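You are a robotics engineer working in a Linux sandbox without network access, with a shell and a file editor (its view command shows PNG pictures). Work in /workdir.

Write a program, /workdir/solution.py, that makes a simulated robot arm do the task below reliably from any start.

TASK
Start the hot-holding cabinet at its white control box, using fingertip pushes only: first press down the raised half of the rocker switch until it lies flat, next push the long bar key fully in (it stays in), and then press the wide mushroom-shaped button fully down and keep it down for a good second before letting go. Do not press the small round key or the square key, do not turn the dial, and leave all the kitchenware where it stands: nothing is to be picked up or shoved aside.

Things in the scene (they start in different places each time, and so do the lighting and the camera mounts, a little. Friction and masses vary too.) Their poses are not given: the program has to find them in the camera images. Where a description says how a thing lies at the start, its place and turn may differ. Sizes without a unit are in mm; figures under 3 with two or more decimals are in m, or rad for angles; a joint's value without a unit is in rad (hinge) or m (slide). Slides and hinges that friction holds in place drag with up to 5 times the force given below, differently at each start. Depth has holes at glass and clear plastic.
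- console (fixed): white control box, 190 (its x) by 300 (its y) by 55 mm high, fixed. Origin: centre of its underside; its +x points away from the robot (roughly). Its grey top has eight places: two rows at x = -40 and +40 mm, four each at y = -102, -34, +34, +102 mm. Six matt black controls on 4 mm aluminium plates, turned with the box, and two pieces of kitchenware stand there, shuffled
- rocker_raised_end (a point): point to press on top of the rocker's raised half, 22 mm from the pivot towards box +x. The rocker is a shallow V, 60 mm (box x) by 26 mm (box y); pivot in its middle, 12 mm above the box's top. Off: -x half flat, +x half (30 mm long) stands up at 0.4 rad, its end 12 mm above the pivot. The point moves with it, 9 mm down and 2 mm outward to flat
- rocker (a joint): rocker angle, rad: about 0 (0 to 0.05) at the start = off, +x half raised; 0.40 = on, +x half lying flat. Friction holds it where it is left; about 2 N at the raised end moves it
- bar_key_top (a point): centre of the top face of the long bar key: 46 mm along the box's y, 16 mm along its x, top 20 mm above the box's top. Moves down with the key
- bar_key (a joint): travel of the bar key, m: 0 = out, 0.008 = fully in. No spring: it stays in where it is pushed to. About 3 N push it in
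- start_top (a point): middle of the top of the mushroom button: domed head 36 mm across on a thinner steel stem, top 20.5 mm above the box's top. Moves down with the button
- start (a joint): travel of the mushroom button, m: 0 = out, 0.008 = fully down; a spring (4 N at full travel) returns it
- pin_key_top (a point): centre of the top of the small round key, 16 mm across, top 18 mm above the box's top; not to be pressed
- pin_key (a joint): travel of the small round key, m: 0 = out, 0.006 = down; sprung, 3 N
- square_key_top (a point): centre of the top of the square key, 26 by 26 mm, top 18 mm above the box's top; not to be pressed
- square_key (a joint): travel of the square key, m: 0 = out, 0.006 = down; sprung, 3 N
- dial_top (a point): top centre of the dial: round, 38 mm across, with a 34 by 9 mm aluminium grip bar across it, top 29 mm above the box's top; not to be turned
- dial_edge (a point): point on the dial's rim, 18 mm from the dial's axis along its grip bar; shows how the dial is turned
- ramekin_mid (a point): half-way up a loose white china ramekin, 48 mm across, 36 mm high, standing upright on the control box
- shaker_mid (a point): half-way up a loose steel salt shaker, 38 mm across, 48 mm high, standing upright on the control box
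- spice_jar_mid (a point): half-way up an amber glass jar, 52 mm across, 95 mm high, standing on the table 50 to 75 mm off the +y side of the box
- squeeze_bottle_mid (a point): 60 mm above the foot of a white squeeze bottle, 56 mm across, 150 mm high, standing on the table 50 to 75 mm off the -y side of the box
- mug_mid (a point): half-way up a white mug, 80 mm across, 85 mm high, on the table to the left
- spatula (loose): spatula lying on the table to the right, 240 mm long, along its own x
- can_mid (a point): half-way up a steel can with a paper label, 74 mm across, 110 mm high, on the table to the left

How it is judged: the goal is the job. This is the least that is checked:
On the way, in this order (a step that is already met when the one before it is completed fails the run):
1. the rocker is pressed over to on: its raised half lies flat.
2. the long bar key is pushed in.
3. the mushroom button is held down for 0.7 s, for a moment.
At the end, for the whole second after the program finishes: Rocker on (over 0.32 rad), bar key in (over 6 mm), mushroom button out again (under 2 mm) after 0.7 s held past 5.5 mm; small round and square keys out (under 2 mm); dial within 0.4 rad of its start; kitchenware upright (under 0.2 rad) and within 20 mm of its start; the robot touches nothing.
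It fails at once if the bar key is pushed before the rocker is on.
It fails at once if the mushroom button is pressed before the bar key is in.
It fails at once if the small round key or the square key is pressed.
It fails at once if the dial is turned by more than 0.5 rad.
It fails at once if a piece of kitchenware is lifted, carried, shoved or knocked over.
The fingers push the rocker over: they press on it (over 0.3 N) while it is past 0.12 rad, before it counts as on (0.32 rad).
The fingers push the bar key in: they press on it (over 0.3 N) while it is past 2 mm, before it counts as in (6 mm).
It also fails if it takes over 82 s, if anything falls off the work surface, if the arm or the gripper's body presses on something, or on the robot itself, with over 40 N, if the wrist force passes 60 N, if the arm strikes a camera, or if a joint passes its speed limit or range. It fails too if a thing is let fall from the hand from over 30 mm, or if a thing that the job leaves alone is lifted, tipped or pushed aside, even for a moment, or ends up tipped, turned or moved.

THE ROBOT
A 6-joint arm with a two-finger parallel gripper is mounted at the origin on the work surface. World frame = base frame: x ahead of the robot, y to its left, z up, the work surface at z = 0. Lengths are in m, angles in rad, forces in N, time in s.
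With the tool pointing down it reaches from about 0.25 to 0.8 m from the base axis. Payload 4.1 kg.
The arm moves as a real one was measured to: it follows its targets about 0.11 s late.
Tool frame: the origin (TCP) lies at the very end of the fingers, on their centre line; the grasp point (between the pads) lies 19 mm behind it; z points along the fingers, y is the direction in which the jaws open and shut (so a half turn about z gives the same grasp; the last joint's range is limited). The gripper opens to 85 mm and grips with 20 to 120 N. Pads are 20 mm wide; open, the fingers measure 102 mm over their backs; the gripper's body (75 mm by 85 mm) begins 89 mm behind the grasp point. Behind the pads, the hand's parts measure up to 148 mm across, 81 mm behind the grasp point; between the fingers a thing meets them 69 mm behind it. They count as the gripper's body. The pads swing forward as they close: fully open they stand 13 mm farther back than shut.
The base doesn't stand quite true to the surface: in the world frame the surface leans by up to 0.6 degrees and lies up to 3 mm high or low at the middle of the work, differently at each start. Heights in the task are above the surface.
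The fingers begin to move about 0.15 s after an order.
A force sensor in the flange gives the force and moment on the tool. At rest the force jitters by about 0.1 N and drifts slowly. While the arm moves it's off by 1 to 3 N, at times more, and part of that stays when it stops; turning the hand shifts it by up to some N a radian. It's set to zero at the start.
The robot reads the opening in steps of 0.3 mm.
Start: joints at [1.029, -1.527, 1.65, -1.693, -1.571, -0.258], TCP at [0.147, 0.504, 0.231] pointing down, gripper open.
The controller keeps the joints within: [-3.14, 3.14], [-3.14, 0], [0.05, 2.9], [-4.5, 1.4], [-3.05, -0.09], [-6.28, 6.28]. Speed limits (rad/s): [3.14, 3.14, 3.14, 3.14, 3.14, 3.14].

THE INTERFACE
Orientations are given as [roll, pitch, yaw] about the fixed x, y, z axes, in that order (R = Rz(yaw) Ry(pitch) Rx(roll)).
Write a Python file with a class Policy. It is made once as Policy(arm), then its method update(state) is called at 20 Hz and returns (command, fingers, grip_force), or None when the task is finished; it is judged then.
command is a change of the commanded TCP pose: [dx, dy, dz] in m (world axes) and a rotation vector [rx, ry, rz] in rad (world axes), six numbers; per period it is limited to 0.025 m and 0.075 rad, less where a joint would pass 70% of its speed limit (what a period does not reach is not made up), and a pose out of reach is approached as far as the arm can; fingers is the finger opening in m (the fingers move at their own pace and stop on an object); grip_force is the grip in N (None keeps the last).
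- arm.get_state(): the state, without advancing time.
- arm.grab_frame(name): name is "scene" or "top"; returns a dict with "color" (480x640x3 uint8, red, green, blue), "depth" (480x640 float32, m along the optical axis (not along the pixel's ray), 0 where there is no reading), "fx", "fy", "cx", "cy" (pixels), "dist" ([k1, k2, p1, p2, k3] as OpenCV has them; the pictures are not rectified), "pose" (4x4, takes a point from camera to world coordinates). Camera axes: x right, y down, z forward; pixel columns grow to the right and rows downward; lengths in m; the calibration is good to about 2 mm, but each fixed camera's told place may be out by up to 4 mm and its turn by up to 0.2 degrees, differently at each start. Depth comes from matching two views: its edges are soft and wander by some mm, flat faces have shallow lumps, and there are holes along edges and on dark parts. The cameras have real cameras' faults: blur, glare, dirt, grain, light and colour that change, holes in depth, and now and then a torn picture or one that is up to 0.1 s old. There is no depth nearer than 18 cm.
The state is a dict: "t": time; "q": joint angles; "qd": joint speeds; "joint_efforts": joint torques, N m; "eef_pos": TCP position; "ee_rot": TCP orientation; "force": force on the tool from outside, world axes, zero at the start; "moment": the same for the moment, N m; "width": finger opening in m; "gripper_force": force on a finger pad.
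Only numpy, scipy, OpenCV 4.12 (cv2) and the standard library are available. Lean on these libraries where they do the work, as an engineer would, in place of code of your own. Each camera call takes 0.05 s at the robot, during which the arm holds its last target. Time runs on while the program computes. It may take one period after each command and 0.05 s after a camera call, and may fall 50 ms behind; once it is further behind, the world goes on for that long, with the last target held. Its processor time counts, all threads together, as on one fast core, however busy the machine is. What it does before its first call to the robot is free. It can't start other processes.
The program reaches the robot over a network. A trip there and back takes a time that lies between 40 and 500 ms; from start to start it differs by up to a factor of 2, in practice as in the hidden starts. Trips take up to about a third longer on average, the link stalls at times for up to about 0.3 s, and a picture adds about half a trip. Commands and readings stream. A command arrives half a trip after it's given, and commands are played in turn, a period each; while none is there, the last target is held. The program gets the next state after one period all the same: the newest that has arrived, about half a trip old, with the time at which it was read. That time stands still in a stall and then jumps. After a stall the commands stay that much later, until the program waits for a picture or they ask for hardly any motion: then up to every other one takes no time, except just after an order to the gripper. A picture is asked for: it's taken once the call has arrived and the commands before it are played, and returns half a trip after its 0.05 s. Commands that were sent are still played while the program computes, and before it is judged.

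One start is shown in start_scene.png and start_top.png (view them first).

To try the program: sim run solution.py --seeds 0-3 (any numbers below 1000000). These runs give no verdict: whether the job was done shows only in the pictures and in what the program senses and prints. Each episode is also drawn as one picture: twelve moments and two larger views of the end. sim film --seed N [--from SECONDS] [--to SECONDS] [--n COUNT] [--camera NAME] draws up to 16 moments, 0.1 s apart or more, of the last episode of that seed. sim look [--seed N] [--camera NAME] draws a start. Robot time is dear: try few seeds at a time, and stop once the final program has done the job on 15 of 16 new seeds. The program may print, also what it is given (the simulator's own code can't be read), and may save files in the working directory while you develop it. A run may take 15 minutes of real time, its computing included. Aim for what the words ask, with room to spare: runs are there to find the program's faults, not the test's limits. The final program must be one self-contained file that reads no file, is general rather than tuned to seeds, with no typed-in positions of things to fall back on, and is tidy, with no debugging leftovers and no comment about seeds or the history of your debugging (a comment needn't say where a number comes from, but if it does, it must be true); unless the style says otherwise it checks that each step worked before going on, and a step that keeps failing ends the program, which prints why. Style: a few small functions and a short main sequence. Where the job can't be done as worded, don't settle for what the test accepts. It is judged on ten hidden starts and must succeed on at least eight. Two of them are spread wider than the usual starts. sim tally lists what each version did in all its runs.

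View /workdir/start_scene.png

View /workdir/start_top.png

```bash
cd /workdir; ls -la; sim --help; sim run --help; sim look --help; nproc; python3 -c "import numpy,scipy,cv2;print(numpy.__version__,scipy.__version__,cv2.__version__)"; python3 -c "import matplotlib"
```

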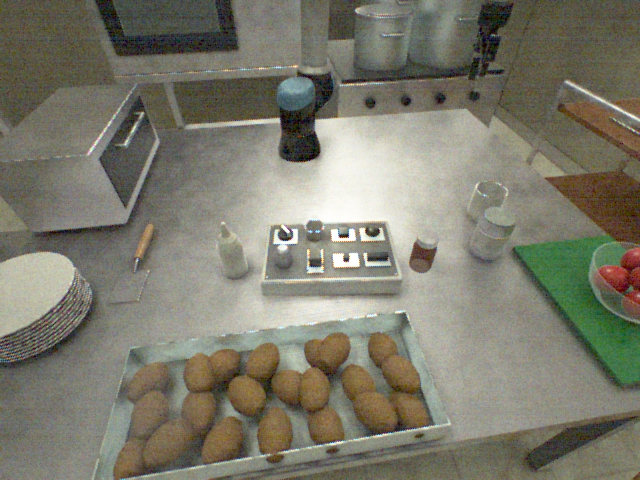

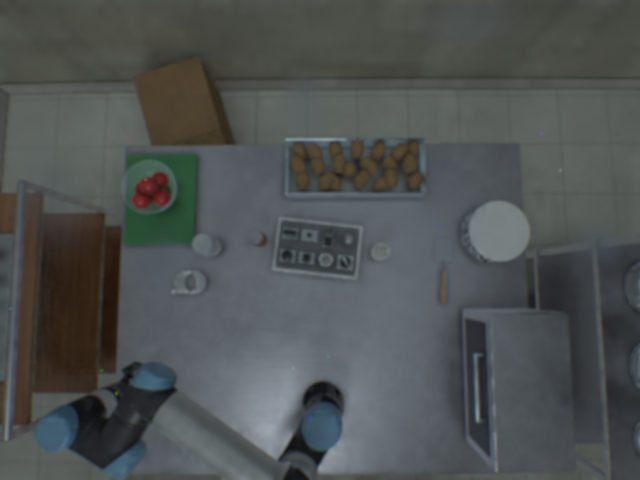

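```text
total 832
drwxr-xr-x  3 agent agent   4096 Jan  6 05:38 .
drwxr-xr-x 23 root  root    4096 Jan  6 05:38 ..
drwxr-xr-x  2 agent agent   4096 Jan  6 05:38 pics
-rw-r--r--  1 agent agent 539294 Jan  1  1970 start_scene.png
-rw-r--r--  1 agent agent 295848 Jan  1  1970 start_top.png
usage: sim [-h] {run,look,film,tally} ...

positional arguments:
  {run,look,film,tally}

options:
  -h, --help            show this help message and exit
usage: sim run [-h] [--seeds SEEDS] [--film] program

positional arguments:
  program

options:
  -h, --help     show this help message and exit
  --seeds SEEDS
  --film
usage: sim look [-h] [--seed SEED] [--camera CAMERA]

options:
  -h, --help       show this help message and exit
  --seed SEED
  --camera CAMERA
4
2.3.5 1.16.1 4.12.0
Traceback (most recent call last):
  File "<string>", line 1, in <module>
    import matplotlib
ModuleNotFoundError: No module named 'matplotlib'
```

```bash
cd /workdir; ls -la . pics; sim tally; mkdir -p data; cat > cap.py <<'E'
import numpy as np, pickle, time, os
class Policy:
    def __init__(s, arm):
        s.arm=arm
    def update(s, st):
        fr={n:[s.arm.grab_frame(n) for _ in range(6)] for n in ("scene","top")}
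        key=int(fr['scene'][0]['color'].sum())
        pickle.dump((fr,st),open(f'/workdir/data/c_{key}.pkl','wb'))
        print(key, st, s.arm.get_state()['t'])
        for n in fr: print({k:v for k,v in fr[n][0].items() if k not in('color','depth')})
        return None
E
sim run cap.py --seeds 0-3
```

```text
.:
total 832
drwxr-xr-x  3 agent agent   4096 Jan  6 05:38 .
drwxr-xr-x 23 root  root    4096 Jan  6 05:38 ..
drwxr-xr-x  2 agent agent   4096 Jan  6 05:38 pics
-rw-r--r--  1 agent agent 539294 Jan  1  1970 start_scene.png
-rw-r--r--  1 agent agent 295848 Jan  1  1970 start_top.png

pics:
total 8
drwxr-xr-x 2 agent agent 4096 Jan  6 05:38 .
drwxr-xr-x 3 agent agent 4096 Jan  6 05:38 ..
no runs yet
seed 0: ran (5.97 s)
  peaks (forces smoothed over 0.04 s; joint_speed as a share of its limit): {'wrist_N': 0.03, 'joint_speed': 0.0}
  printed:
    81735421 {'t': 0.0, 'q': array([ 1.028904, -1.527096,  1.649604, -1.6932  , -1.5708  , -0.258108]), 'qd': array([ 1.50644334e-04, -1.92111274e-04, -1.19008385e-03, -4.11777679e-04,
           -4.65468047e-04,  5.10881141e-05]), 'joint_efforts': array([ 2.25525593e-02, -2.49373383e+01, -2.29412076e+01, -2.54766480e+00,
           -4.79055371e-03,  1.36265310e-02]), 'eef_pos': array([0.14699566, 0.5039864 , 0.23115472]), 'ee_rot': array([-3.14156958e+00,  1.01808525e-04,  1.28701200e+00]), 'force': array([0., 0., 0.]), 'moment': array([-7.61587444e-05, -1.07157786e-03,  6.48208594e-04]), 'gripper_force': 0.0, 'width': 0.08532400000000001} 4.55
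    {'fx': 332.13333333333327, 'fy': 332.13333333333327, 'cx': 319.5, 'cy': 239.5, 'dist': array([0.0016, 0.    , 0.    , 0.    , 0.    ]), 'pose': array([[ 0.12077823,  0.69986245, -0.70399231,  1.04866968],
           [ 0.99262978, -0.07804858,  0.0927067 , -0.06210323],
           [ 0.00993634, -0.71000069, -0.70413088,  0.60850839],
           [ 0.        ,  0.        ,  0.        ,  1.        ]])}
    {'fx': 337.14285714285717, 'fy': 337.14285714285717, 'cx': 324.3571428571429, 'cy': 258.07142857142856, 'dist': array([-0.015,  0.   ,  0.   ,  0.   ,  0.   ]), 'pose': array([[-0.00592507, -0.99559165,  0.09360644,  0.4169022 ],
           [-0.99997688,  0.00621124,  0.00276607, -0.00899646],
           [-0.00333529, -0.09358789, -0.99560544,  1.215451  ],
           [ 0.        ,  0.        ,  0.        ,  1.        ]])}
seed 1: ran (5.89 s)
  peaks (forces smoothed over 0.04 s; joint_speed as a share of its limit): {'wrist_N': 0.02, 'joint_speed': 0.0}
  printed:
    94609730 {'t': 0.0, 'q': array([ 1.028904, -1.527096,  1.649604, -1.6932  , -1.5708  , -0.258096]), 'qd': array([-0.00014892,  0.00019045, -0.00072378,  0.00019801,  0.00071068,
            0.00067972]), 'joint_efforts': array([ -0.21805422, -24.59591741, -22.96364222,  -2.55844837,
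             0.02639228,   0.03162701]), 'eef_pos': array([0.14699566, 0.5039864 , 0.23115472]), 'ee_rot': array([-3.14156958e+00,  1.01808801e-04,  1.28700000e+00]), 'force': array([0., 0., 0.]), 'moment': array([0.0124202 , 0.00827965, 0.00468007]), 'gripper_force': 0.0, 'width': 0.08532400000000001} 4.4833
    {'fx': 332.13333333333327, 'fy': 332.13333333333327, 'cx': 319.5, 'cy': 239.5, 'dist': array([0.0016, 0.    , 0.    , 0.    , 0.    ]), 'pose': array([[ 0.17536523,  0.66088141, -0.72971419,  1.05518426],
           [ 0.98449086, -0.1139711 ,  0.13337288, -0.08040297],
           [ 0.00497733, -0.74178592, -0.67061828,  0.565314  ],
           [ 0.        ,  0.        ,  0.        ,  1.        ]])}
    {'fx': 337.14285714285717, 'fy': 337.14285714285717, 'cx': 324.3571428571429, 'cy': 258.07142857142856, 'dist': array([-0.015,  0.   ,  0.   ,  0.   ,  0.   ]), 'pose': array([[-2.01759633e-02, -9.95282160e-01,  9.49018052e-02,
             4.11897724e-01],
           [-9.99796158e-01,  2.01567210e-02, -1.16147200e-03,
             8.26407937e-03],
           [-7.56916852e-04, -9.49058941e-02, -9.95485961e-01,
             1.23625314e+00],
           [ 0.00000000e+00,  0.00000000e+00,  0.00000000e+00,
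             1.00000000e+00]])}
seed 2: ran (5.28 s)
  peaks (forces smoothed over 0.04 s; joint_speed as a share of its limit): {'wrist_N': 0.02, 'joint_speed': 0.0}
  printed:
    87339783 {'t': 0.0, 'q': array([ 1.028904, -1.527096,  1.649604, -1.6932  , -1.5708  , -0.258096]), 'qd': array([-1.95967267e-05, -2.13891393e-04,  3.50139177e-04,  3.41179633e-04,
            5.73765062e-04, -6.80321738e-04]), 'joint_efforts': array([ 7.96461934e-02, -2.51011298e+01, -2.29331748e+01, -2.54460822e+00,
           -4.33588430e-04, -2.43936352e-02]), 'eef_pos': array([0.14699566, 0.5039864 , 0.23115472]), 'ee_rot': array([-3.14156958e+00,  1.01808801e-04,  1.28700000e+00]), 'force': array([0., 0., 0.]), 'moment': array([-0.00019066,  0.00180438,  0.00136067]), 'gripper_force': 0.0, 'width': 0.08532400000000001} 3.8833
    {'fx': 332.13333333333327, 'fy': 332.13333333333327, 'cx': 319.5, 'cy': 239.5, 'dist': array([0.0016, 0.    , 0.    , 0.    , 0.    ]), 'pose': array([[ 0.10457676,  0.69252702, -0.71377169,  1.06746357],
           [ 0.99446467, -0.08016714,  0.06792086, -0.05829058],
           [-0.010184  , -0.71692367, -0.69707728,  0.59398456],
           [ 0.        ,  0.        ,  0.        ,  1.        ]])}
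    {'fx': 337.14285714285717, 'fy': 337.14285714285717, 'cx': 324.3571428571429, 'cy': 258.07142857142856, 'dist': array([-0.015,  0.   ,  0.   ,  0.   ,  0.   ]), 'pose': array([[ 0.01485211, -0.99491858,  0.09958126,  0.40915763],
           [-0.99969414, -0.01674499, -0.01819962,  0.0169076 ],
           [ 0.01977462, -0.0992805 , -0.99486298,  1.23786523],
           [ 0.        ,  0.        ,  0.        ,  1.        ]])}
seed 3: ran (5.32 s)
  peaks (forces smoothed over 0.04 s; joint_speed as a share of its limit): {'wrist_N': 0.04, 'joint_speed': 0.0}
  printed:
    127131468 {'t': 0.0, 'q': array([ 1.028904, -1.527096,  1.649604, -1.6932  , -1.5708  , -0.258096]), 'qd': array([-0.00050673,  0.00031427, -0.00053863,  0.00131261, -0.00047946,
           -0.00031505]), 'joint_efforts': array([ 2.91492019e-01, -2.51813728e+01, -2.29368133e+01, -2.50503790e+00,
            3.12019415e-02, -4.85850285e-03]), 'eef_pos': array([0.14699566, 0.5039864 , 0.23115472]), 'ee_rot': array([-3.14156958e+00,  1.01808801e-04,  1.28700000e+00]), 'force': array([0., 0., 0.]), 'moment': array([-0.00977773,  0.00153146,  0.00745381]), 'gripper_force': 0.0, 'width': 0.08532400000000001} 3.925
    {'fx': 332.13333333333327, 'fy': 332.13333333333327, 'cx': 319.5, 'cy': 239.5, 'dist': array([0.0016, 0.    , 0.    , 0.    , 0.    ]), 'pose': array([[ 0.1268443 ,  0.69763781, -0.70513262,  1.06116613],
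           [ 0.99192194, -0.09005362,  0.08933757, -0.07177809],
           [-0.00117448, -0.71076848, -0.70342504,  0.59803472],
           [ 0.        ,  0.        ,  0.        ,  1.        ]])}
    {'fx': 337.14285714285717, 'fy': 337.14285714285717, 'cx': 324.3571428571429, 'cy': 258.07142857142856, 'dist': array([-0.015,  0.   ,  0.   ,  0.   ,  0.   ]), 'pose': array([[ 0.02341641, -0.99665257,  0.07832829,  0.41230922],
           [-0.99965057, -0.02238148,  0.01406465,  0.00501128],
           [-0.01226447, -0.07863027, -0.9968284 ,  1.23654424],
           [ 0.        ,  0.        ,  0.        ,  1.        ]])}
4 run
```

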